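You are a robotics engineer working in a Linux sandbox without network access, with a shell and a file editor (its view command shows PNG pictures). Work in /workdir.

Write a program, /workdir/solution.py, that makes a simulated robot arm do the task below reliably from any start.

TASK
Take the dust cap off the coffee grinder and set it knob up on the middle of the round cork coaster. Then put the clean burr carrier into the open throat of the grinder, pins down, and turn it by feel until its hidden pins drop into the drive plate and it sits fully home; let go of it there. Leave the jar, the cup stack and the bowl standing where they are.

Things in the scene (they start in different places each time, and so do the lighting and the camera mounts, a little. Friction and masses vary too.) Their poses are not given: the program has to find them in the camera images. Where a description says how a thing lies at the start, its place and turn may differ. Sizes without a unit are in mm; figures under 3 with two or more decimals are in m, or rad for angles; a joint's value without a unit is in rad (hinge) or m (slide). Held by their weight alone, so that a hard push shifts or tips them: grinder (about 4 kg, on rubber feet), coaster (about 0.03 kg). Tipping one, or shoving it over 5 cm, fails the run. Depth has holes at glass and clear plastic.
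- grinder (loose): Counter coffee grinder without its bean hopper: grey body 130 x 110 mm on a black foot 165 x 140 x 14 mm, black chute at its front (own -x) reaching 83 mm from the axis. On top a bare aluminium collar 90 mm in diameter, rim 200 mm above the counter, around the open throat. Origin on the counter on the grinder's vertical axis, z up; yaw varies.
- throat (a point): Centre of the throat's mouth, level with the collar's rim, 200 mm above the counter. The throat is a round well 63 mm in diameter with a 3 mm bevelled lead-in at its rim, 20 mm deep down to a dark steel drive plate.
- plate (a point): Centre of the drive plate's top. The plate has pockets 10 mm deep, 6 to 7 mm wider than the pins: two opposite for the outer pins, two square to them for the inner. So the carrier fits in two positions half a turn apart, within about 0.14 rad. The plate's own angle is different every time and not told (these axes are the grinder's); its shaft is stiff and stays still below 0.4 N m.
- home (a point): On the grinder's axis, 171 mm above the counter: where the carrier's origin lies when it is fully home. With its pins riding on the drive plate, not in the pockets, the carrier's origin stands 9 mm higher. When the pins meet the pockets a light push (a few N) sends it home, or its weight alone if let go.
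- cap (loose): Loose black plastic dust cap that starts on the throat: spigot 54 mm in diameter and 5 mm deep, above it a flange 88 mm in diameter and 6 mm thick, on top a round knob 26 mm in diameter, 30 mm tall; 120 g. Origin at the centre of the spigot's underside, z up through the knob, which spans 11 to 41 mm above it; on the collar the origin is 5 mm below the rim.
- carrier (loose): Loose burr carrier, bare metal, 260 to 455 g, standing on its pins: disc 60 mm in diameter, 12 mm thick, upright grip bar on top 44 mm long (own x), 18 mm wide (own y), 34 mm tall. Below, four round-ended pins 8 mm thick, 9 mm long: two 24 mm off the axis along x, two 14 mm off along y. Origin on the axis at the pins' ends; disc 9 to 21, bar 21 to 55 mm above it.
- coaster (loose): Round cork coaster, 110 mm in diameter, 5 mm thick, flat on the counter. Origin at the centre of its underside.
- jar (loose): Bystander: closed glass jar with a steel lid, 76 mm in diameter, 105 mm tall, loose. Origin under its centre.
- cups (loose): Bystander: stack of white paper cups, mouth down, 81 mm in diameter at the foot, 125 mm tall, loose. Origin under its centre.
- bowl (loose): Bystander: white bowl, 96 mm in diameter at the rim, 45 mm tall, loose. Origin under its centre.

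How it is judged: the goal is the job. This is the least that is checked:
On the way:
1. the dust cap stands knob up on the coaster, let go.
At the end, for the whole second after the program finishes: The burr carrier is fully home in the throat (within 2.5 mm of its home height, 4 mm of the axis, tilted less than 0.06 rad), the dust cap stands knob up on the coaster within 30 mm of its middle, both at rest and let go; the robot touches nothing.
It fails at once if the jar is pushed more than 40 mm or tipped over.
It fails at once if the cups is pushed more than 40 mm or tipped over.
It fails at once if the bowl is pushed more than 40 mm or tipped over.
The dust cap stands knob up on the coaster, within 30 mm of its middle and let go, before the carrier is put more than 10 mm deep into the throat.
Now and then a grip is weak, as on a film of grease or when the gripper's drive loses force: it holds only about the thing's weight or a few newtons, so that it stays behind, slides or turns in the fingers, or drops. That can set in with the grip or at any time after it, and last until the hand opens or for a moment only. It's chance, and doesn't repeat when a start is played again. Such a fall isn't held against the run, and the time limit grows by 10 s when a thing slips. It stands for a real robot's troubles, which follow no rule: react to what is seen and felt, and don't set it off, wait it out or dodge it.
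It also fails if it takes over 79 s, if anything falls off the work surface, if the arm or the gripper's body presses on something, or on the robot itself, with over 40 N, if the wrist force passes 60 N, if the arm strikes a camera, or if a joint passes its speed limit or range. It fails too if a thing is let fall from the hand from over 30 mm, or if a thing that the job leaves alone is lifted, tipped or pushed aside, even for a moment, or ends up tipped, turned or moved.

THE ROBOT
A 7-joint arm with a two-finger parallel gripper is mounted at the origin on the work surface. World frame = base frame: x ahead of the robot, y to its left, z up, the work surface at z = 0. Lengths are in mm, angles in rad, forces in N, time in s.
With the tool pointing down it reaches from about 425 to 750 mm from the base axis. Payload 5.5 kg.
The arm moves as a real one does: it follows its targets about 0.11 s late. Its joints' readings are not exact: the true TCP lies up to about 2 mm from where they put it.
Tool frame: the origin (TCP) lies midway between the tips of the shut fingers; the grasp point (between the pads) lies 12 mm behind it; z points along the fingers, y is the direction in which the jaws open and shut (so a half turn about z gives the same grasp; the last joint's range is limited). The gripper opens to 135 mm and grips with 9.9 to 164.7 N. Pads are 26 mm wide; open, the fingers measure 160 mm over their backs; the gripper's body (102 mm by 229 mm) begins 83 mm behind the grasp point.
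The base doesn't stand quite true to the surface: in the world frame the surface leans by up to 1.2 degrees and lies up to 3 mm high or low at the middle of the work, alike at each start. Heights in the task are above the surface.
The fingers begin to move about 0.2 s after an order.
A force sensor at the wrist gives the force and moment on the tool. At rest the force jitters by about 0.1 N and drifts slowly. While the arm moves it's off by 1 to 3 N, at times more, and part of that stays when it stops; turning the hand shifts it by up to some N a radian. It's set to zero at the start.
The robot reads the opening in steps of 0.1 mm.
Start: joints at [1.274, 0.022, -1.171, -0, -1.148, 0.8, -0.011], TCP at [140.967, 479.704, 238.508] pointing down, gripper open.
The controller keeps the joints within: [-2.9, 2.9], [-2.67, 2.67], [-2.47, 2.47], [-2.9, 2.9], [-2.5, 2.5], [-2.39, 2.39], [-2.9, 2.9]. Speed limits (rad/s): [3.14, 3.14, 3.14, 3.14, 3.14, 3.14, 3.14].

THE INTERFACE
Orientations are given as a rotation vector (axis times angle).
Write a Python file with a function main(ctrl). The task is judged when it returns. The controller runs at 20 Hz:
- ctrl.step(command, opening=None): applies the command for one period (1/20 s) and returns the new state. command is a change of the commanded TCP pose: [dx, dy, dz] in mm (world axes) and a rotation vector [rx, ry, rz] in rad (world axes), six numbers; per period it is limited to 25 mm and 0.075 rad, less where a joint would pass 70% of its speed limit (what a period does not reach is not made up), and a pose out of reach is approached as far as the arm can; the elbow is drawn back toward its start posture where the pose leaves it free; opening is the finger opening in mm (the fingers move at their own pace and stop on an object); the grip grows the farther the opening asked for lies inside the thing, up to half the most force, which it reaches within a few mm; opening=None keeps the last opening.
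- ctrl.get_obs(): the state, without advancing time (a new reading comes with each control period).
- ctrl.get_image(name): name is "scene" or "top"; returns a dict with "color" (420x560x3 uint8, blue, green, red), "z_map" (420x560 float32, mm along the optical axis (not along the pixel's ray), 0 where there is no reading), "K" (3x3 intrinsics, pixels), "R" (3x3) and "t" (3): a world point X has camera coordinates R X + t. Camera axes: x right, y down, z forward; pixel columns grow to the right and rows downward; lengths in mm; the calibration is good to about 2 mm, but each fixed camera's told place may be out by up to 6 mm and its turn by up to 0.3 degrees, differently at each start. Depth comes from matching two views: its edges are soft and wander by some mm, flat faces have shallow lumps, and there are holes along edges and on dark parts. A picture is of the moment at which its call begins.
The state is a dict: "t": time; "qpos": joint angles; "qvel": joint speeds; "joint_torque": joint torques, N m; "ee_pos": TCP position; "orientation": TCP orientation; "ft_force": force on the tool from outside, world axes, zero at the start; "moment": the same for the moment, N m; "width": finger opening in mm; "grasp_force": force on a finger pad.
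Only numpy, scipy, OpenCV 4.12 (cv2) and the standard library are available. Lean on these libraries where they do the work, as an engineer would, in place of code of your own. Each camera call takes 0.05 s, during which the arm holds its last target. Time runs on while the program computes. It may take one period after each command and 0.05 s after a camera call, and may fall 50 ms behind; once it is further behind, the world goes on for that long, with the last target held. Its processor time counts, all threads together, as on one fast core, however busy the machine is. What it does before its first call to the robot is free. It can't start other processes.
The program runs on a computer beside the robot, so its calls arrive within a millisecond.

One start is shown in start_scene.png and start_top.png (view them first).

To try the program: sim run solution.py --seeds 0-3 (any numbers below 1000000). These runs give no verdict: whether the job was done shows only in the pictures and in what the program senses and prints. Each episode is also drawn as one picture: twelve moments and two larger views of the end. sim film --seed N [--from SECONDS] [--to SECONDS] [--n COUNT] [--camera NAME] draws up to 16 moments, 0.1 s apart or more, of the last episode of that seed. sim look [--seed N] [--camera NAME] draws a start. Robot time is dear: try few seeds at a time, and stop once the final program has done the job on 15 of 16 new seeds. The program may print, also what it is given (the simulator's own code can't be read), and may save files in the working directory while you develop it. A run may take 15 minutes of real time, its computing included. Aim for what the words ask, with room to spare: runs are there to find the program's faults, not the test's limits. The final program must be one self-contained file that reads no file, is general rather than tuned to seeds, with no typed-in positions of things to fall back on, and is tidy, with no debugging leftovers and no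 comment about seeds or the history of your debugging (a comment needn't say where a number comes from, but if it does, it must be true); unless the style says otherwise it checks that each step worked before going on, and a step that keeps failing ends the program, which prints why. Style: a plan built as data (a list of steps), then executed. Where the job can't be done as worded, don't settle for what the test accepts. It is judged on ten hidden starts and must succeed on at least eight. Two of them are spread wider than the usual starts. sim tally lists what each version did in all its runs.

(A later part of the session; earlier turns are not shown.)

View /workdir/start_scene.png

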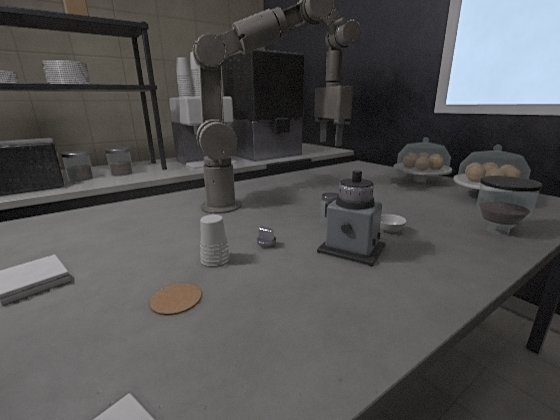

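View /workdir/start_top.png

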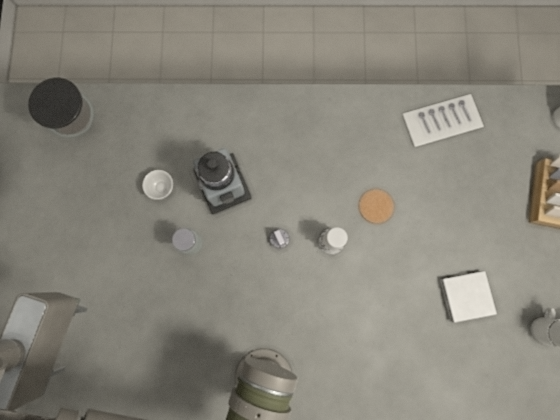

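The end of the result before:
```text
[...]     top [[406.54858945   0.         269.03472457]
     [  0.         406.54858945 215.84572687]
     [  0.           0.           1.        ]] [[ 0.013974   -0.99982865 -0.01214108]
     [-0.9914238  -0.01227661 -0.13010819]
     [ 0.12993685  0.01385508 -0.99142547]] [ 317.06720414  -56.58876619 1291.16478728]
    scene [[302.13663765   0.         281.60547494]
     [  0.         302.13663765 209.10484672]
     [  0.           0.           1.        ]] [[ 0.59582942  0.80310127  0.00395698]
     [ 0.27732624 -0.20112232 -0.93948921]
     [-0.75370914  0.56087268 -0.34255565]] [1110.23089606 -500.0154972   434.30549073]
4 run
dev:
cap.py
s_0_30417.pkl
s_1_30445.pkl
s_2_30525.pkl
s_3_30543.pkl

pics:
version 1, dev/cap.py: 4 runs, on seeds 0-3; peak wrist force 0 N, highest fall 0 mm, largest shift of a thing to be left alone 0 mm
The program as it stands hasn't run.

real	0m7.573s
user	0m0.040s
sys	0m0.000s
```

```bash
cd /workdir; cat > dev/view.py <<'E'
import numpy as np, pickle, glob, cv2
def cloud(im):
    z=im['z_map'];v,u=np.mgrid[:z.shape[0],:z.shape[1]]
    K=im['K'];P=np.stack([(u-K[0,2])/K[0,0]*z,(v-K[1,2])/K[1,1]*z,z],-1)
    return (P-im['t'])@im['R']
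rows=[]
for f in sorted(glob.glob('dev/s_*.pkl')):
    d=pickle.load(open(f,'rb'))
    for n,sl in (('top',np.s_[120:290,130:430]),('scene',np.s_[160:330,130:430])):
        im=d[n][0];P=cloud(im)
        h=cv2.applyColorMap(np.clip((P[...,2]+20)*1,0,255).astype(np.uint8),cv2.COLORMAP_TURBO);h[im['z_map']==0]=0
        rows.append(cv2.resize(np.hstack([im['color'][sl],h[sl]]),None,fx=3,fy=3,interpolation=cv2.INTER_NEAREST))
        a,b=d[n][0],d[n][1];m=(a['z_map']>0)&(b['z_map']>0)
        print(n,np.median(abs(a['z_map']-b['z_map'])[m]),np.std(a['color']*1.-b['color']))
for i in range(4): cv2.imwrite(f'dev/v{i}.png',np.vstack(rows[2*i:2*i+2]))
E
python3 dev/view.py; for s in 4 5 6 7 8 9; do sim look --seed $s --camera top; done
```

View /workdir/dev/v0.png

View /workdir/dev/v1.png

```text
top 3.1652832 2.0471593841973683
scene 3.0300293 2.909617240769443
top 3.2385254 2.1387346273127132
scene 2.810669 2.364997697112394
top 3.22583 2.0171883197424103
scene 3.0734863 2.7572298587869617
top 3.2788086 2.27062613643376
scene 3.0689697 2.282765921134462
picture: /workdir/pics/look_1.png
picture: /workdir/pics/look_2.png
picture: /workdir/pics/look_3.png
picture: /workdir/pics/look_4.png
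picture: /workdir/pics/look_5.png
picture: /workdir/pics/look_6.png
```

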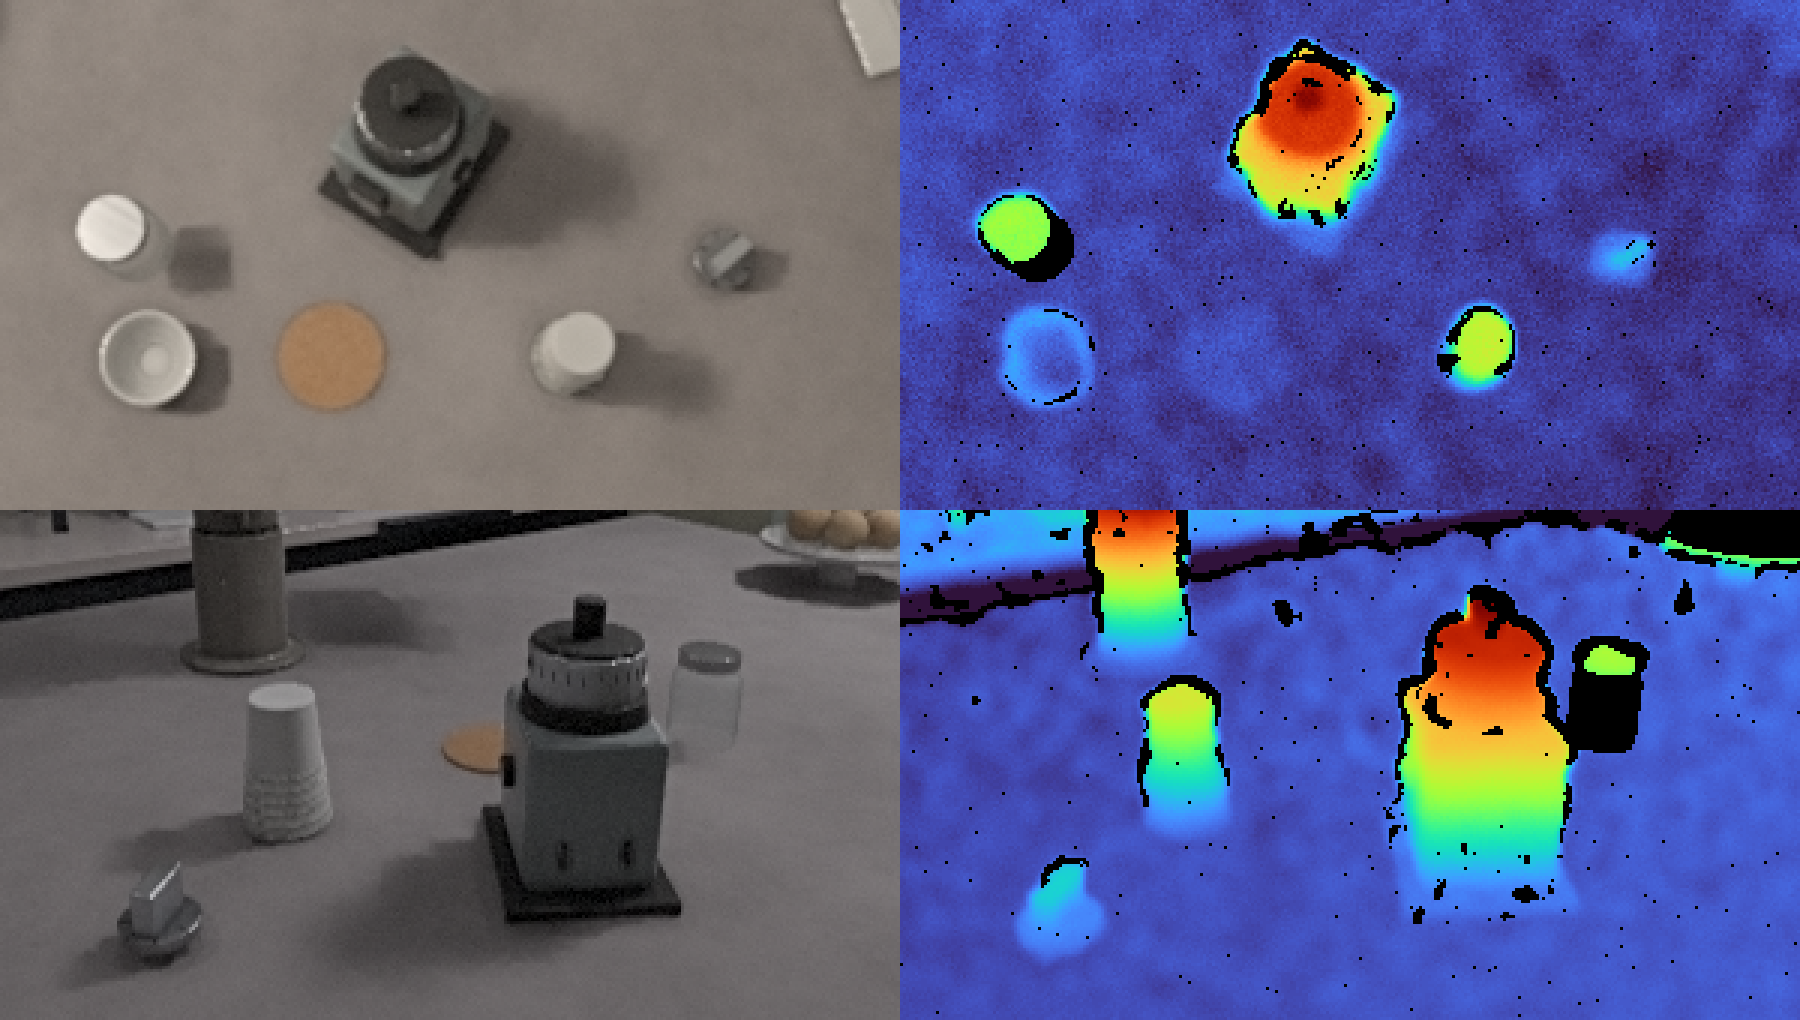

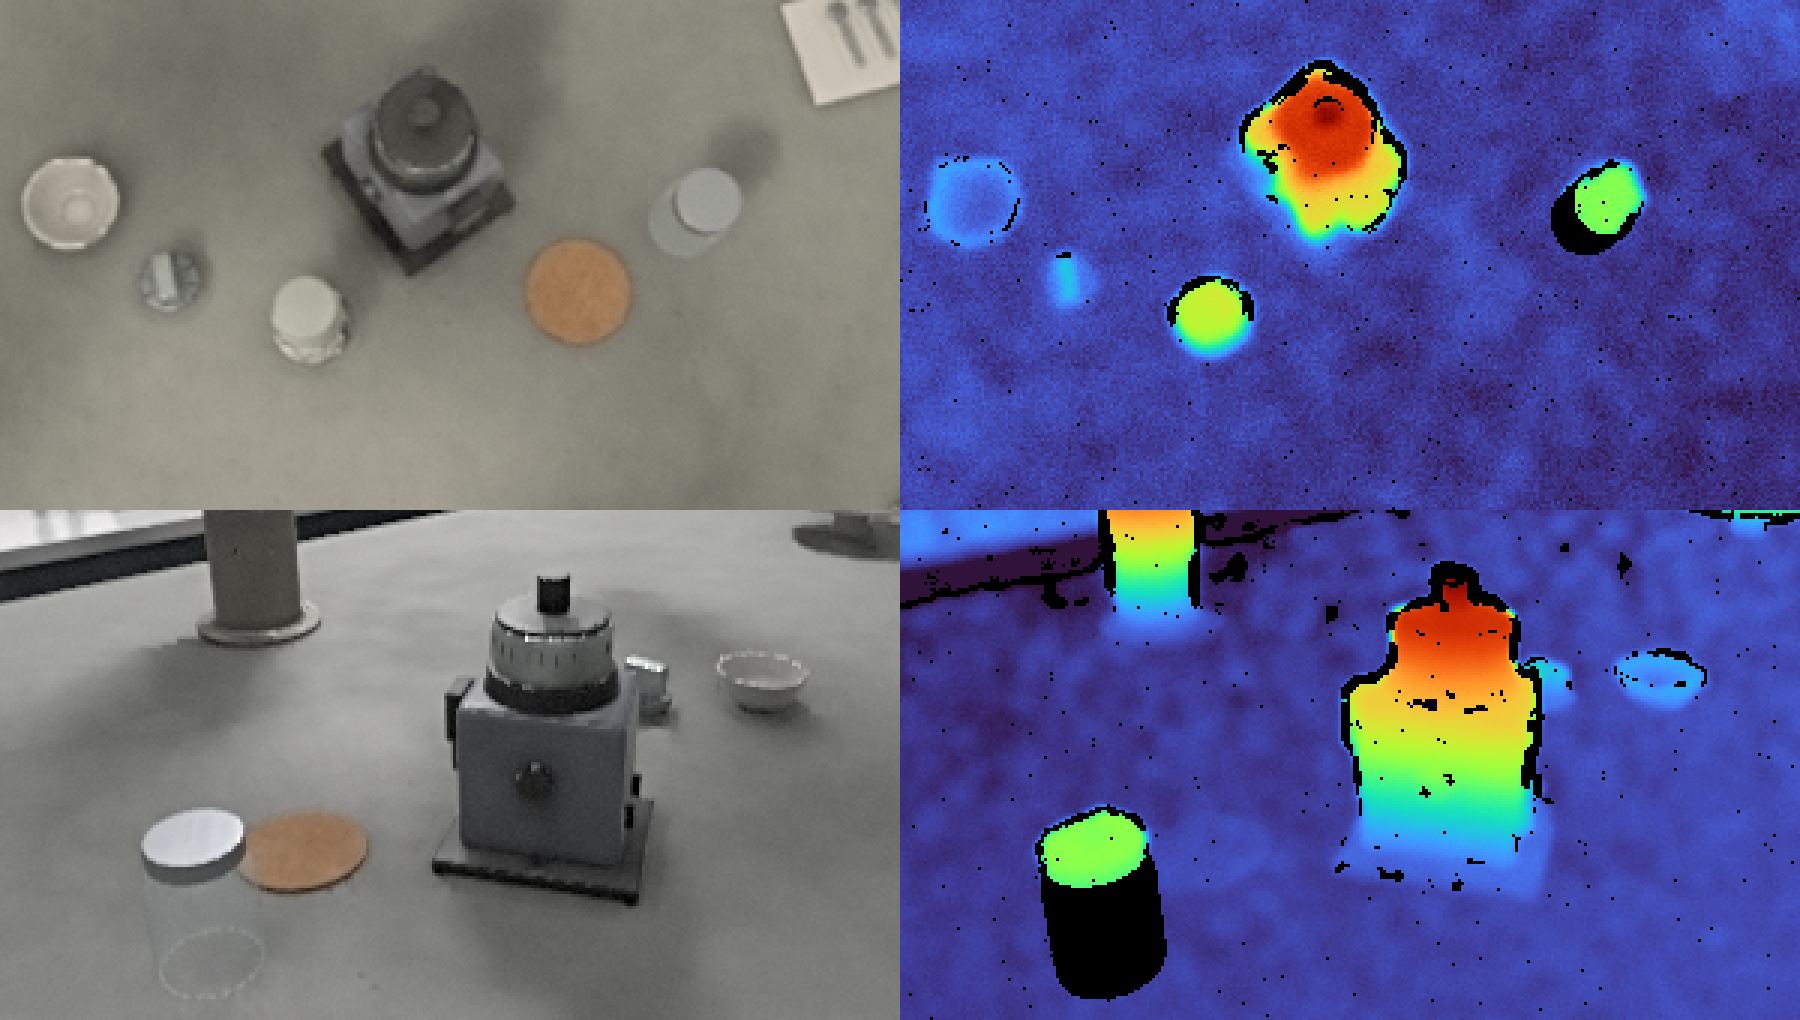

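```bash
cd /workdir; python3 -c "
import cv2,numpy as np
a=[cv2.imread(f'pics/look_{i}.png') for i in range(1,7)];print(a[0].shape)
cv2.imwrite('dev/m.png',np.vstack([np.hstack(a[:3]),np.hstack(a[3:])]))"
```

View /workdir/dev/m.png

View /workdir/dev/v2.png

View /workdir/dev/v3.png

```text
(420, 560, 3)
```

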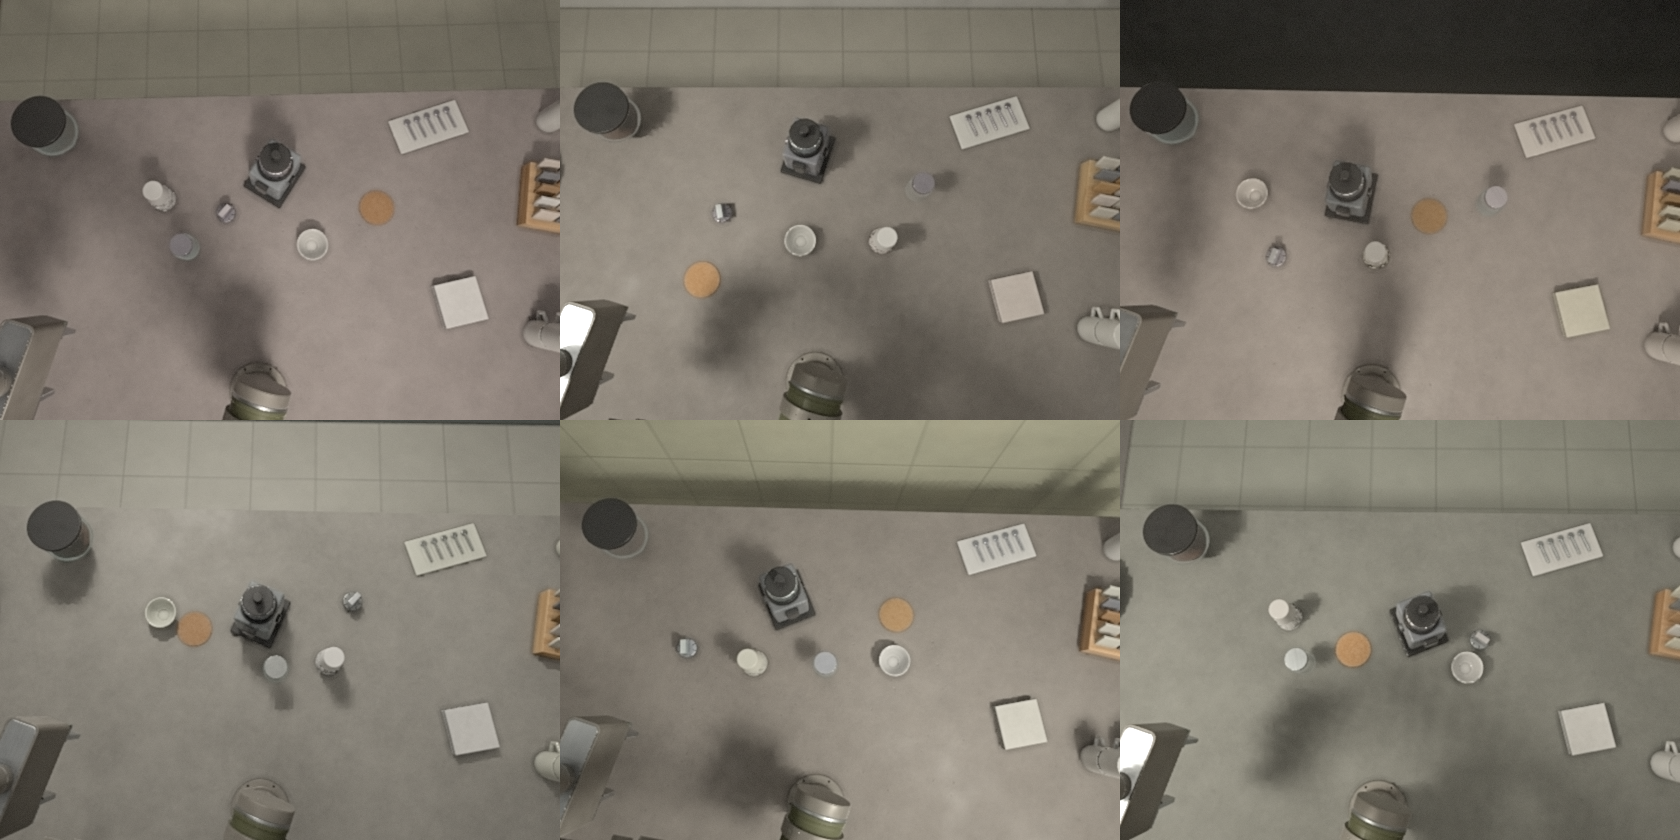

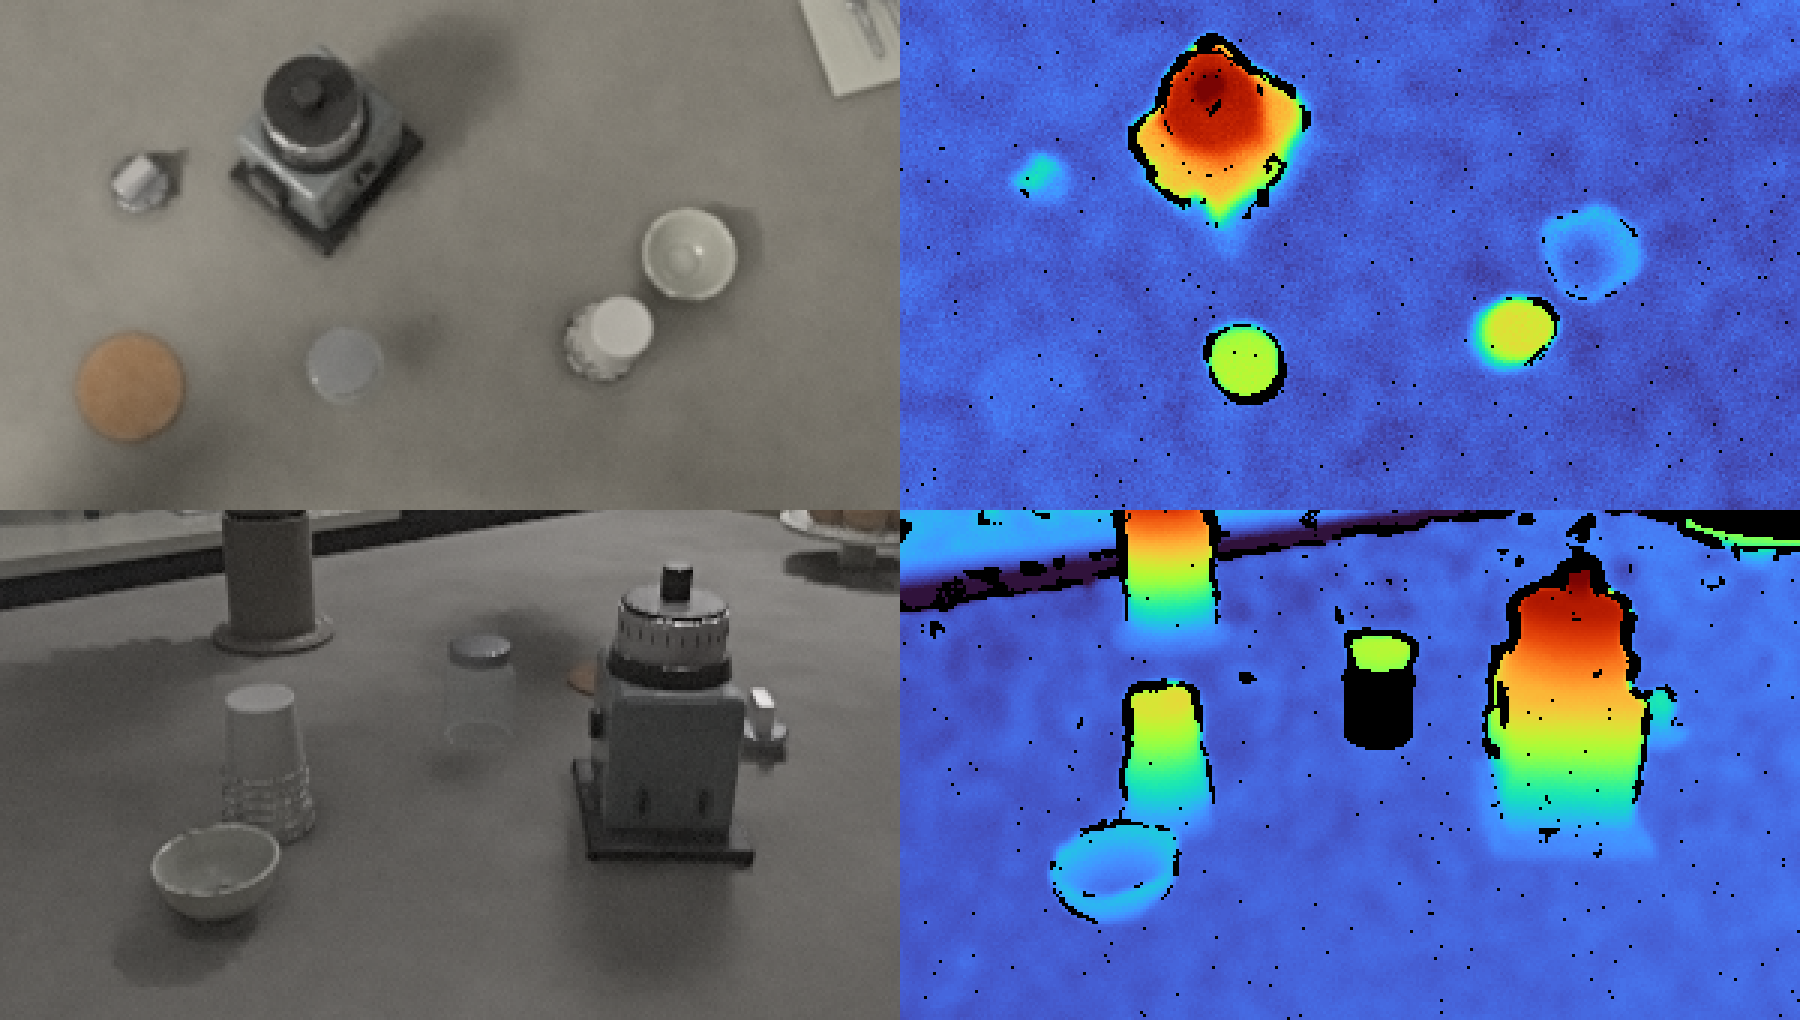

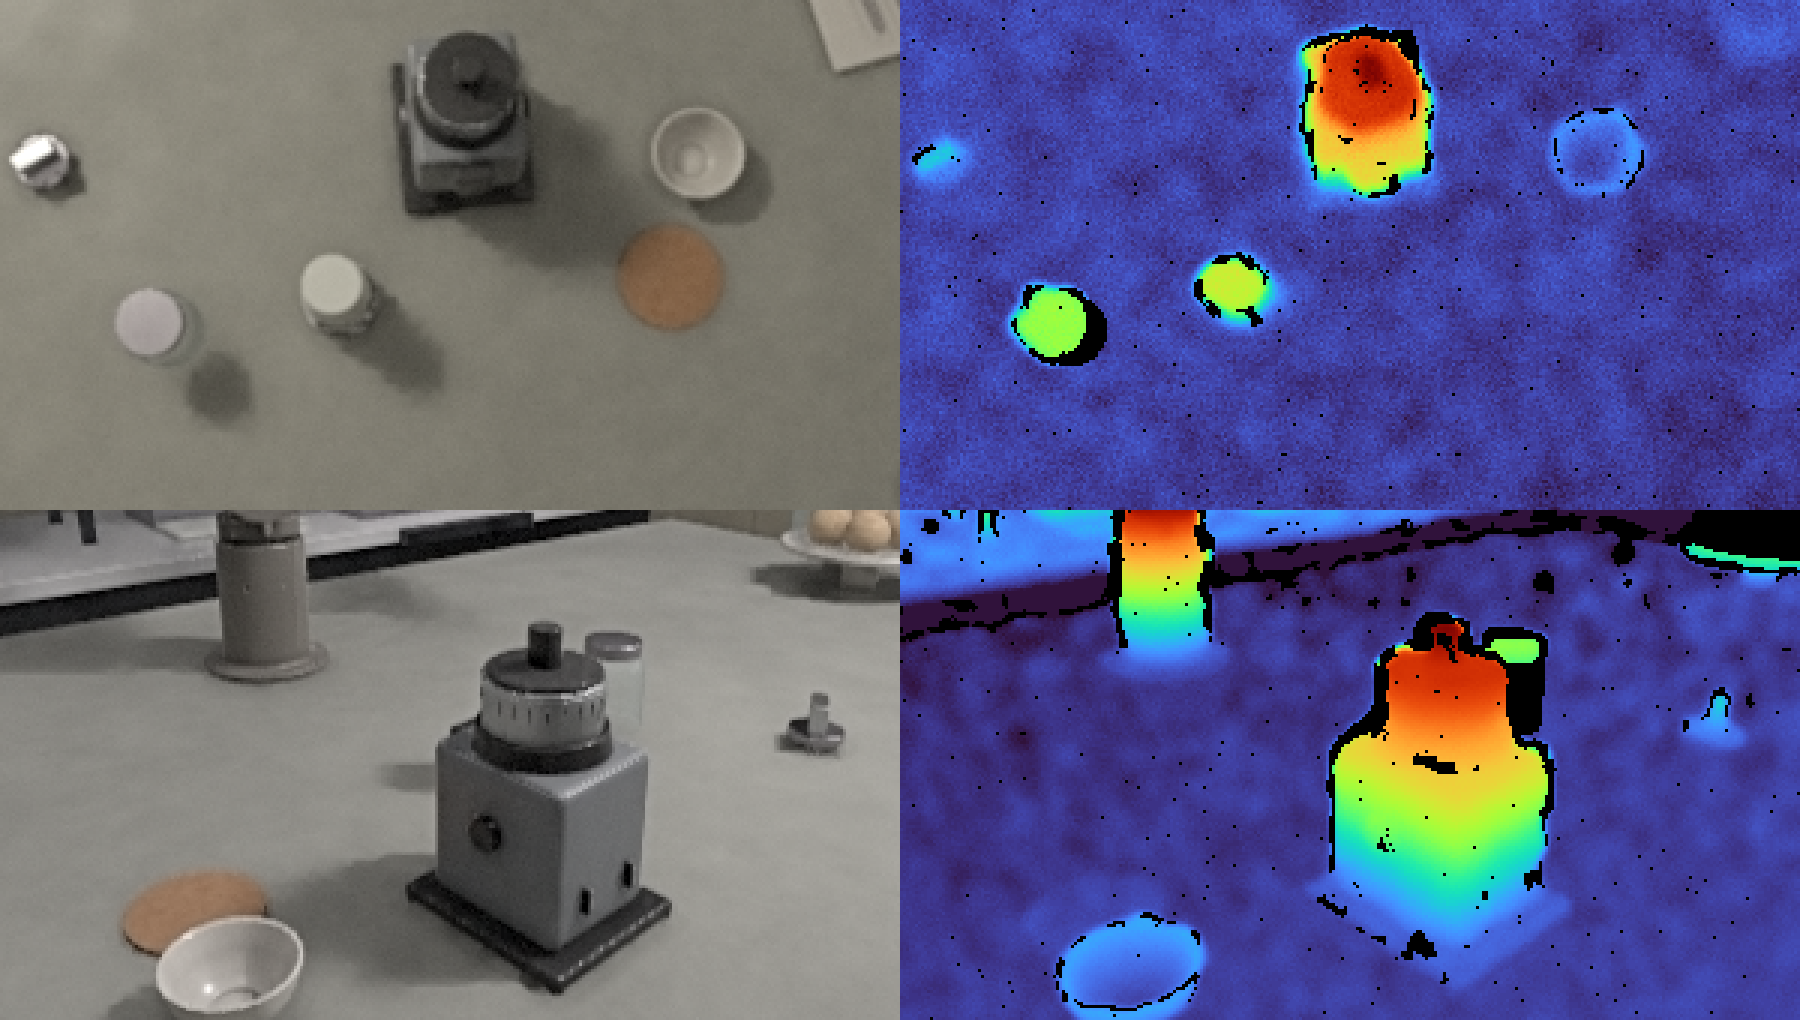

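```bash
cd /workdir; cat > dev/v2.py <<'E'
import numpy as np, pickle, glob, cv2
def cloud(im,z):
    v,u=np.mgrid[:z.shape[0],:z.shape[1]]
    K=im['K'];P=np.stack([(u-K[0,2])/K[0,0]*z,(v-K[1,2])/K[1,1]*z,z],-1)
    return (P-im['t'])@im['R']
rows=[]
for f in sorted(glob.glob('dev/s_*.pkl')):
    d=pickle.load(open(f,'rb'))
    for n in ('scene','top'):
        Z=np.array([i['z_map'] for i in d[n]]);c=(Z>0).sum(0);z=Z.sum(0)/np.maximum(c,1)
        P=cloud(d[n][0],z);r=np.hypot(P[...,0],P[...,1]);m=(c>0)&(r>300)&(r<800)&(P[...,0]>150)&(abs(P[...,2])<25)
        Q=P[m];A=np.c_[Q[:,0]-550,Q[:,1],np.ones(len(Q))];k=np.ones(len(Q),bool)
        for _ in range(4):
            co=np.linalg.lstsq(A[k],Q[k,2],rcond=None)[0];res=Q[:,2]-A@co;k=abs(res)<2.5*res[k].std()
        h=P[...,2]-(co[0]*(P[...,0]-550)+co[1]*P[...,1]+co[2])
        g=(c>0)&(h>195)&(h<215)&(r<780)&(P[...,0]>300)
        B=[cv2.GaussianBlur(Z[i]-z,(0,0),2)[m] for i in range(2)]
        print(n,np.degrees(co[:2]),co[2],res[k].std(),'per-frame lumps',np.median(abs(B[0]))*1.48,'cap',P[g].mean(0),np.median(h[g]))
    col=np.mean([i['color'] for i in d['top']],0).astype(np.uint8)
    v,u=np.where(g);gu,gv=int(u.mean()),int(v.mean())
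    cu,cv=[(371,205),(186,213),(176,181),(143,174)][len(rows)]
    row=[]
    for (u,v,w,lo,s) in ((gu,gv,30,140,2.4),(cu,cv,18,-5,4)):
        sl=np.s_[v-w:v+w,u-w:u+w]
        row.append(cv2.resize(cv2.normalize(col[sl],None,0,255,cv2.NORM_MINMAX),(300,300),interpolation=cv2.INTER_CUBIC))
        row.append(cv2.resize(cv2.applyColorMap(np.clip((h[sl]-lo)*s,0,255).astype(np.uint8),cv2.COLORMAP_TURBO),(300,300),interpolation=cv2.INTER_NEAREST))
    print(h[cv-15:cv+15,cu-15:cu+15].max())
    rows.append(np.hstack(row))
cv2.imwrite('dev/m.png',np.vstack(rows))
E
python3 dev/v2.py
```

View /workdir/dev/m.png

```text
scene [0.29542453 0.50482286] 3.606611689992869 1.3200046257347837 per-frame lumps 1.6511503637120335 cap [645.49182564 -15.78942332 207.83585761] 204.34820506268778
top [0.37862259 0.37168895] -4.046318666429389 2.2752027473556753 per-frame lumps 1.8256271859363864 cap [633.03704384  -4.24120811 202.12622384] 206.14457997792755
1265.1823534918974
scene [0.52862779 0.40830461] -3.1080026938348313 1.4342871224287732 per-frame lumps 1.9058846367994748 cap [652.41456629 -66.19034044 201.58079319] 205.1456193234855
top [0.35176267 0.54042474] -3.687891199474747 2.2851826106875146 per-frame lumps 1.7288510304836693 cap [624.67805554 -48.48588821 201.63730897] 206.41406861461394
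52.33665639144492
scene [0.32624813 0.47910399] 9.79410196132085 1.37905143420087 per-frame lumps 1.8616839031554768 cap [661.34538746  43.33354074 214.31906051] 204.18175812108296
top [0.20653619 0.29923446] 7.100082237843211 2.224731777236686 per-frame lumps 1.7988915496040445 cap [641.44328238  60.79938283 213.09550439] 205.78051258312877
54.28766555638586
scene [0.41859544 0.12501149] -5.483850612019672 1.539585475174989 per-frame lumps 1.8829813632644905 cap [665.37338919 -88.88929426 200.40693518] 206.62836606834665
top [0.27656476 0.19565211] -3.362952409663392 2.2993979411697163 per-frame lumps 1.8792089951236512 cap [648.74002603 -83.64401564 202.43567097] 205.86157725901703
54.98994967643463
```

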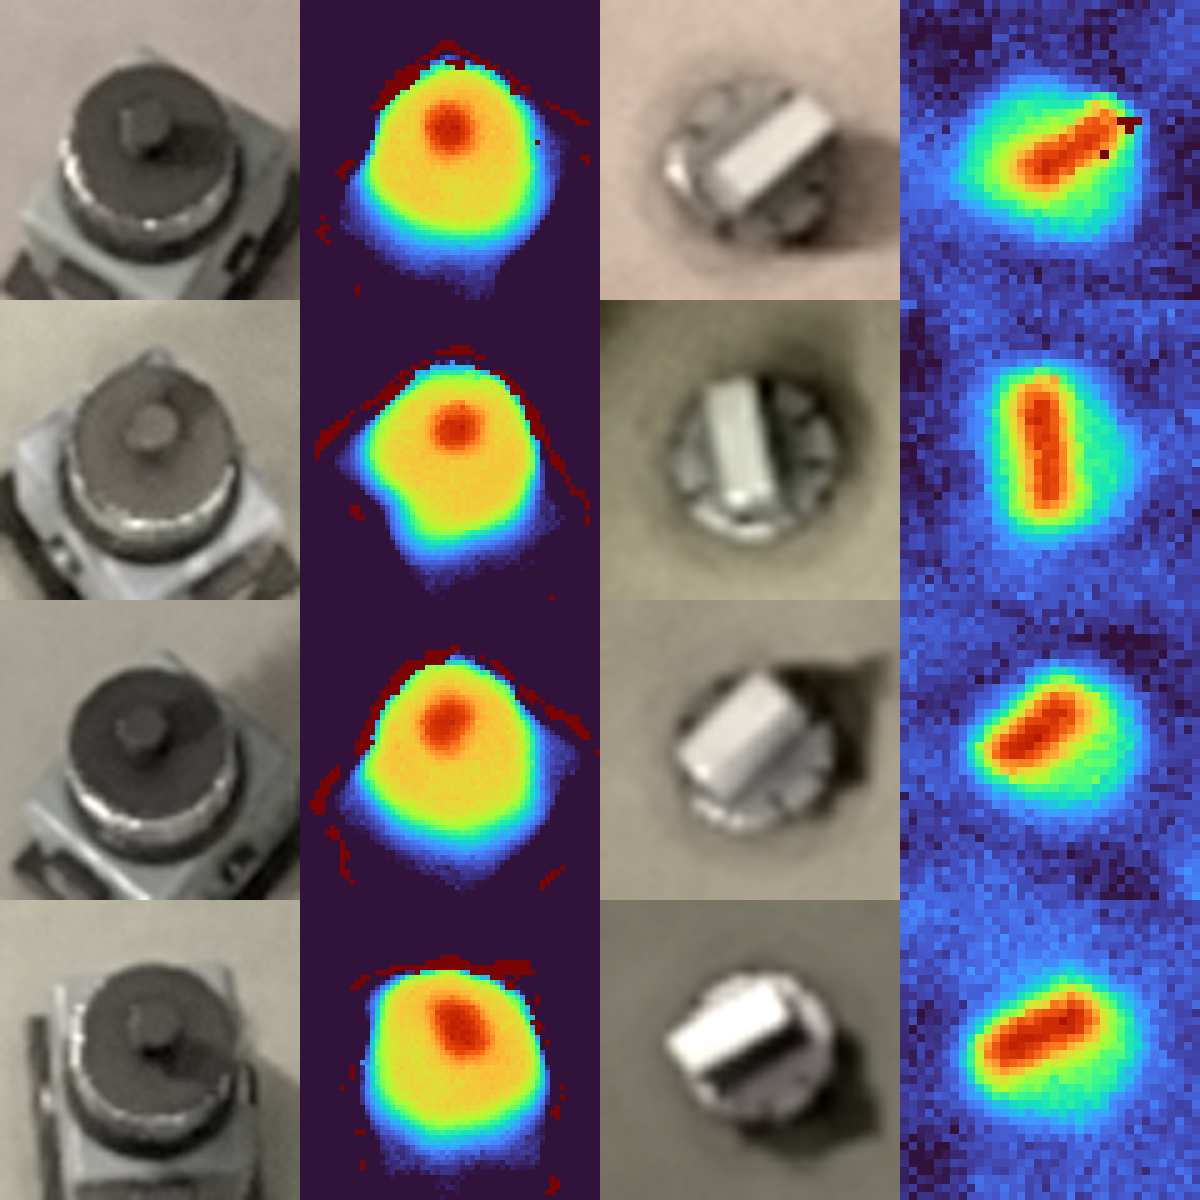

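```bash
cd /workdir; cat > dev/p1_head.py <<'E'
"""Uncap a coffee grinder, park the cap on the coaster and seat the burr carrier by feel.

Units are mm, rad, N and s. The top camera finds the things to within a centimetre; touching
the grinder then locates the throat and corrects the camera. The job is the list PLAN below.
"""
from dataclasses import dataclass

import cv2
import numpy as np
from scipy import ndimage, optimize
from scipy.spatial.transform import Rotation

cv2.setNumThreads(1)

# Sizes of the things; heights are above each thing's own origin.
RIM, HOME, PIN_DROP, COLLAR_R = 200.0, 171.0, 9.0, 45.0
SPIGOT, FLANGE_TOP, KNOB_TOP, FLANGE_R, KNOB_R = 5.0, 11.0, 41.0, 44.0, 13.0
DISC_TOP, BAR_TOP, DISC_R, BAR_LENGTH, BAR_WIDTH = 21.0, 55.0, 30.0, 44.0, 18.0
COASTER_TOP, COASTER_R = 5.0, 55.0

# The robot.
DT = 0.05
REACH = (425.0, 750.0)
WRIST_RANGE = 2.7
BODY_HALF, BODY_ABOVE_TCP = (51.0, 114.5), 95.0
FINGER_HALF_WIDTH, FINGER_THICKNESS = 13.0, 12.5
UP = np.array([0.0, 0.0, 1.0])


class Failed(Exception):
    """A step did not work; `resume` names the step to go on from (default: the same one)."""

    def __init__(self, why, resume=None):
        super().__init__(why)
        self.resume = resume


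def wrap(angle, period=2 * np.pi):
    return (angle + period / 2) % period - period / 2


def heading(angle):
    return np.array([np.cos(angle), np.sin(angle), 0.0])


def azimuth(point):
    return np.arctan2(point[1], point[0])


E
cat > dev/p2_vision.py <<'E'
# ---------------------------------------------------------------------------------- seeing

CELL = 2.5
GRID_X, GRID_Y = np.meshgrid(np.arange(0, 900, CELL), np.arange(-800, 800, CELL), indexing="ij")
WORK_AREA = ((np.hypot(GRID_X, GRID_Y) > REACH[0] - 120) & (np.hypot(GRID_X, GRID_Y) < REACH[1] + 40)
             & (GRID_X > 100))
PATCH_X, PATCH_Y = np.meshgrid(*[np.arange(-24, 25) * CELL] * 2, indexing="ij")
PATCH_R = np.hypot(PATCH_X, PATCH_Y)


@dataclass
class Sighting:
    """A thing as the camera places it: axis, height of its origin above the counter, yaw."""
    xy: np.ndarray
    height: float
    yaw: float = 0.0


def circle_outline(radius, height):
    """Points (x, y, height) and outward normals of a level circle."""
    angles = np.linspace(0, 2 * np.pi, 48, endpoint=False)
    normals = np.c_[np.cos(angles), np.sin(angles)]
    return np.c_[radius * normals, np.full(len(angles), height)], normals


def bar_outline():
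    """Points and outward normals of the top face of the carrier's grip bar."""
    rows = [(x, s * BAR_WIDTH / 2, BAR_TOP, 0, s) for s in (-1, 1) for x in np.linspace(-18, 18, 12)]
    rows += [(s * BAR_LENGTH / 2, y, BAR_TOP, s, 0) for s in (-1, 1) for y in np.linspace(-6, 6, 8)]
    return np.array(rows)[:, :3], np.array(rows)[:, 3:]


class View:
    """Several frames of the top camera, averaged, as a map of heights above the counter."""

    def __init__(self, ctrl, frames, plane=None):
        shots = [ctrl.get_image("top") for _ in range(frames)]
        self.K, self.R, self.t = (shots[0][key] for key in "KRt")
        self.color = np.mean([shot["color"] for shot in shots], axis=0, dtype=np.float32)
        self.log_grey = np.log(cv2.cvtColor(self.color, cv2.COLOR_BGR2GRAY) + 10)
        depths = np.array([shot["z_map"] for shot in shots])
        count = (depths > 0).sum(axis=0)
        rows, cols = np.nonzero(count)
        depth = depths.sum(axis=0)[rows, cols] / count[rows, cols]
        rays = np.c_[cols, rows, np.ones(len(rows))] @ np.linalg.inv(self.K).T
        points = (rays * depth[:, None] - self.t) @ self.R
        self.plane = self._fit_counter(points) if plane is None else plane
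        points[:, 2] -= self.counter_z(points)
        self.standing = points[(points[:, 2] > 15) & (np.hypot(*points[:, :2].T) > REACH[0] - 150)]
        self._grid_heights(points)

    @staticmethod
    def _fit_counter(points):
        radius = np.hypot(*points[:, :2].T)
        near = points[(abs(points[:, 2]) < 30) & (radius > 300) & (radius < 800) & (points[:, 0] > 150)][::4]
        basis = np.c_[near[:, :2], np.ones(len(near))]
        flat = np.ones(len(near), bool)
        for _ in range(4):
            plane = np.linalg.lstsq(basis[flat], near[flat, 2], rcond=None)[0]
            error = near[:, 2] - basis @ plane
            flat = abs(error) < 2.5 * error[flat].std()
        return plane

    def _grid_heights(self, points):
        cell = np.round((points[:, :2] - (GRID_X[0, 0], GRID_Y[0, 0])) / CELL).astype(int)
        inside = ((cell >= 0) & (cell < GRID_X.shape)).all(axis=1)
        index = np.ravel_multi_index(cell[inside].T, GRID_X.shape)
        total, weight = (
            cv2.GaussianBlur(np.bincount(index, w, GRID_X.size).reshape(GRID_X.shape), (3, 3), 0.7)
            for w in (points[inside, 2], np.ones(len(index))))
        self.seen = (weight > 0.1).astype(np.float32)
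        self.heights = (total / np.maximum(weight, 0.1)).astype(np.float32) * self.seen

    def counter_z(self, xy):
        return np.asarray(xy)[..., :2] @ self.plane[:2] + self.plane[2]

    def normal(self):
        normal = np.r_[-self.plane[:2], 1.0]
        return normal / np.linalg.norm(normal)

    def point(self, xy, height):
        return np.r_[xy[:2], self.counter_z(xy) + height]

    def sample(self, image, xy, height):
        """The image's values where the points xy (rows x columns x 2) at this height appear."""
        world = np.dstack([xy, self.counter_z(xy) + height])
        pixel = (world @ self.R.T + self.t) @ self.K.T
        pixel = (pixel[..., :2] / pixel[..., 2:]).astype(np.float32)
        return cv2.remap(image, pixel, None, cv2.INTER_CUBIC, borderMode=cv2.BORDER_REPLICATE)

    def _match(self, parts):
        """Fit a height template, given as (mask, height) parts of equal weight, at every cell.

        Returns the maps of the rms misfit and of the height the template stands at."""
        mean = square = 0.0
        visible = WORK_AREA.copy()
        for mask, height in parts:
            kernel = (mask / mask.sum()).astype(np.float32)
            share, first, second = (cv2.filter2D(layer, -1, kernel)
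                                    for layer in (self.seen, self.heights, self.heights ** 2))
            visible &= share > 0.4
            first, second = first / np.maximum(share, 0.4), second / np.maximum(share, 0.4)
            mean = mean + (first - height) / len(parts)
            square = square + (second - 2 * height * first + height ** 2) / len(parts)
        return np.where(visible, np.sqrt(np.maximum(square - mean ** 2, 0)), np.inf), mean

    def _snap(self, guess, outlines, turn):
        """Shift (and turn) a sighting a little so that its outlines lie on edges in the picture."""
        points, normals = (np.vstack(part) for part in zip(*outlines))

        def cost(poses):
            poses = np.atleast_2d(poses)
            spin = np.exp(1j * (guess.yaw + poses[:, 2:] / DISC_R))
            at = (poses[:, :2] + guess.xy) @ [[1], [1j]] + spin * (points[:, :2] @ [1, 1j])
            across = 2.0 * spin * (normals @ [1, 1j])
            outer, inner = (self.sample(self.log_grey, np.dstack([p.real, p.imag]), points[:, 2] + guess.height)
                            for p in (at + across, at - across))
            return -np.sqrt(abs(outer - inner) + 0.02).mean(axis=1)

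        shifts = np.arange(-6, 6.1, 1.0)
        turns = np.arange(-7.5, 7.6, 1.5) if turn else [0.0]
        poses = np.stack(np.meshgrid(shifts, shifts, turns), axis=-1).reshape(-1, 3)
        best = poses[cost(poses).argmin()]
        best = optimize.minimize(lambda pose: cost(pose)[0], best, method="Nelder-Mead", options={
            "initial_simplex": best + np.vstack([np.zeros(3), 0.6 * np.eye(3)]), "maxfev": 50}).x
        return Sighting(guess.xy + best[:2], guess.height, guess.yaw + turn * best[2] / DISC_R)

    def find_cap(self):
        """The cap standing knob up, at any height, or None."""
        misfit, base = self._match([(PATCH_R < 8, KNOB_TOP - 4), ((PATCH_R > 20) & (PATCH_R < 28), FLANGE_TOP),
                                    ((PATCH_R > 28) & (PATCH_R < 37), FLANGE_TOP)])
        for _ in range(4):
            cell = np.unravel_index(misfit.argmin(), misfit.shape)
            if misfit[cell] > 7:
                break
            xy = np.array([GRID_X[cell], GRID_Y[cell]])
            spread = np.hypot(GRID_X - xy[0], GRID_Y - xy[1])
            ring = (spread > 22) & (spread < 34) & (self.seen > 0)
            cap = Sighting(xy, np.median(self.heights[ring]) - FLANGE_TOP)
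            flange = self.sample(self.log_grey, xy + circle_outline(33, 0)[0][None, :, :2], cap.height + FLANGE_TOP)
            if np.median(flange) < np.median(self.log_grey) - 0.15:
                return self._snap(cap, [circle_outline(FLANGE_R, FLANGE_TOP), circle_outline(KNOB_R, KNOB_TOP)], False)
            misfit[spread < FLANGE_R] = np.inf
        return None

    def find_carrier(self, height=0.0):
        """The carrier standing on its pins with its origin near this height, or None."""
        best = (7.5, None)
        for yaw in np.arange(12) * np.pi / 12:
            along = abs(PATCH_X * np.cos(yaw) + PATCH_Y * np.sin(yaw))
            across = abs(PATCH_Y * np.cos(yaw) - PATCH_X * np.sin(yaw))
            parts = [((along < 17) & (across < 5), BAR_TOP - 6), ((across > 15) & (PATCH_R < 26), DISC_TOP)]
            if height == 0:
                parts.append(((PATCH_R > 38) & (PATCH_R < 46), 0.0))
            misfit, base = self._match(parts)
            misfit[abs(base - height) > 10] = np.inf
            cell = np.unravel_index(misfit.argmin(), misfit.shape)
            if misfit[cell] < best[0]:
                best = (misfit[cell], Sighting(np.array([GRID_X[cell], GRID_Y[cell]]), height, yaw))
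        return best[1] and self._snap(best[1], [bar_outline(), circle_outline(DISC_R, DISC_TOP)], True)

    def find_coaster(self):
        """The cork-coloured disc of the coaster's size lying on the counter, or None."""
        flat = self.sample(self.color, np.dstack([GRID_X, GRID_Y]), COASTER_TOP)
        warmth = (flat[..., 2] - flat[..., 0]) / (flat.sum(axis=2) + 1)
        cork = (warmth > np.median(warmth[WORK_AREA]) + 0.09) & (self.heights < 25)
        contours, _ = cv2.findContours(cork.astype(np.uint8), cv2.RETR_EXTERNAL, cv2.CHAIN_APPROX_NONE)
        for contour in sorted(contours, key=cv2.contourArea, reverse=True):
            (col, row), radius = cv2.minEnclosingCircle(contour)
            filled = cv2.contourArea(contour) * CELL ** 2 / (np.pi * COASTER_R ** 2)
            if abs(radius * CELL - COASTER_R) < 10 and filled > 0.4 and WORK_AREA[int(row), int(col)]:
                return Sighting(np.array([GRID_X[0, 0] + row * CELL, GRID_Y[0, 0] + col * CELL]), 0.0)
        return None


E
cat > dev/tv.py <<'E'
import pickle,glob,time,sys
exec(open('dev/p1_head.py').read()+open('dev/p2_vision.py').read())
class C:
    def __init__(s,l): s.l=list(l)
    def get_image(s,n): return s.l.pop()
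tiles=[]
for f in sorted(glob.glob(sys.argv[1])):
    d=pickle.load(open(f,'rb'));fr=d['top'][:8];t=time.process_time()
    v=View(C(fr),len(fr));t1=time.process_time();a=v.find_cap();t2=time.process_time();b=v.find_carrier();t3=time.process_time();c=v.find_coaster()
    print(f,a,b,c,np.round([t1-t,t2-t1,t3-t2,time.process_time()-t3],2))
    row=[]
    for s,ol,w in((a,[circle_outline(44,11),circle_outline(13,41)],25),(b,[bar_outline(),circle_outline(30,21)],16),(c,[circle_outline(55,5)],25)):
        if s is None: row.append(np.zeros((200,200,3),np.uint8));continue
        P=np.vstack([o[0] for o in ol]);z=(P[:,0]+1j*P[:,1])*np.exp(1j*s.yaw);xy=np.c_[z.real,z.imag]+s.xy
        W=np.c_[xy,v.counter_z(xy)+P[:,2]+s.height];p=(W@v.R.T+v.t)@v.K.T;p=p[:,:2]/p[:,2:]
        u0,v0=(p.mean(0)-w).astype(int);k=100/w
        im=cv2.resize(cv2.normalize(v.color[v0:v0+2*w,u0:u0+2*w],None,0,255,cv2.NORM_MINMAX).astype(np.uint8),(200,200),interpolation=cv2.INTER_CUBIC)
        for q in (p-(u0,v0)+.5)*k-.5: cv2.circle(im,tuple(np.round(q).astype(int).tolist()),1,(0,0,255),-1)
        row.append(im)
    tiles.append(np.hstack(row))
while len(tiles)%3: tiles.append(tiles[0]*0)
cv2.imwrite('dev/m.png',np.vstack([np.hstack(tiles[i:i+3]) for i in range(0,len(tiles),3)]))
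E
OMP_NUM_THREADS=1 python3 dev/tv.py 'dev/s_*.pkl'
```

View /workdir/dev/m.png

```text
dev/s_0_30417.pkl Sighting(xy=array([640.64735511,  -2.09060214]), height=np.float32(196.23486), yaw=np.float64(0.0)) Sighting(xy=array([ 531.79787809, -321.47408693]), height=0.0, yaw=np.float64(2.259399817756707)) Sighting(xy=array([433.75,  83.75]), height=0.0, yaw=0.0) [0.08 0.09 1.03 0.02]
dev/s_1_30445.pkl Sighting(xy=array([631.72646257, -45.65744197]), height=np.float32(195.81012), yaw=np.float64(0.0)) Sighting(xy=array([513.08354501, 208.86373292]), height=0.0, yaw=np.float64(0.23774763196530896)) Sighting(xy=array([ 515.30578613, -214.17381287]), height=0.0, yaw=0.0) [0.05 0.09 1.02 0.02]
dev/s_2_30525.pkl Sighting(xy=array([646.69755714,  63.29874051]), height=np.float32(195.63663), yaw=np.float64(0.0)) Sighting(xy=array([616.69690875, 260.94316658]), height=0.0, yaw=np.float64(2.3882934212817966)) Sighting(xy=array([401.75579071, 261.81358337]), height=0.0, yaw=0.0) [0.04 0.09 0.99 0.02]
dev/s_3_30543.pkl Sighting(xy=array([655.50241488, -84.15308763]), height=np.float32(196.35947), yaw=np.float64(0.0)) Sighting(xy=array([616.07805184, 366.69043714]), height=0.0, yaw=np.float64(2.115918201770275)) Sighting(xy=array([ 501.79347992, -306.25      ]), height=0.0, yaw=0.0) [0.04 0.09 1.04 0.02]
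```

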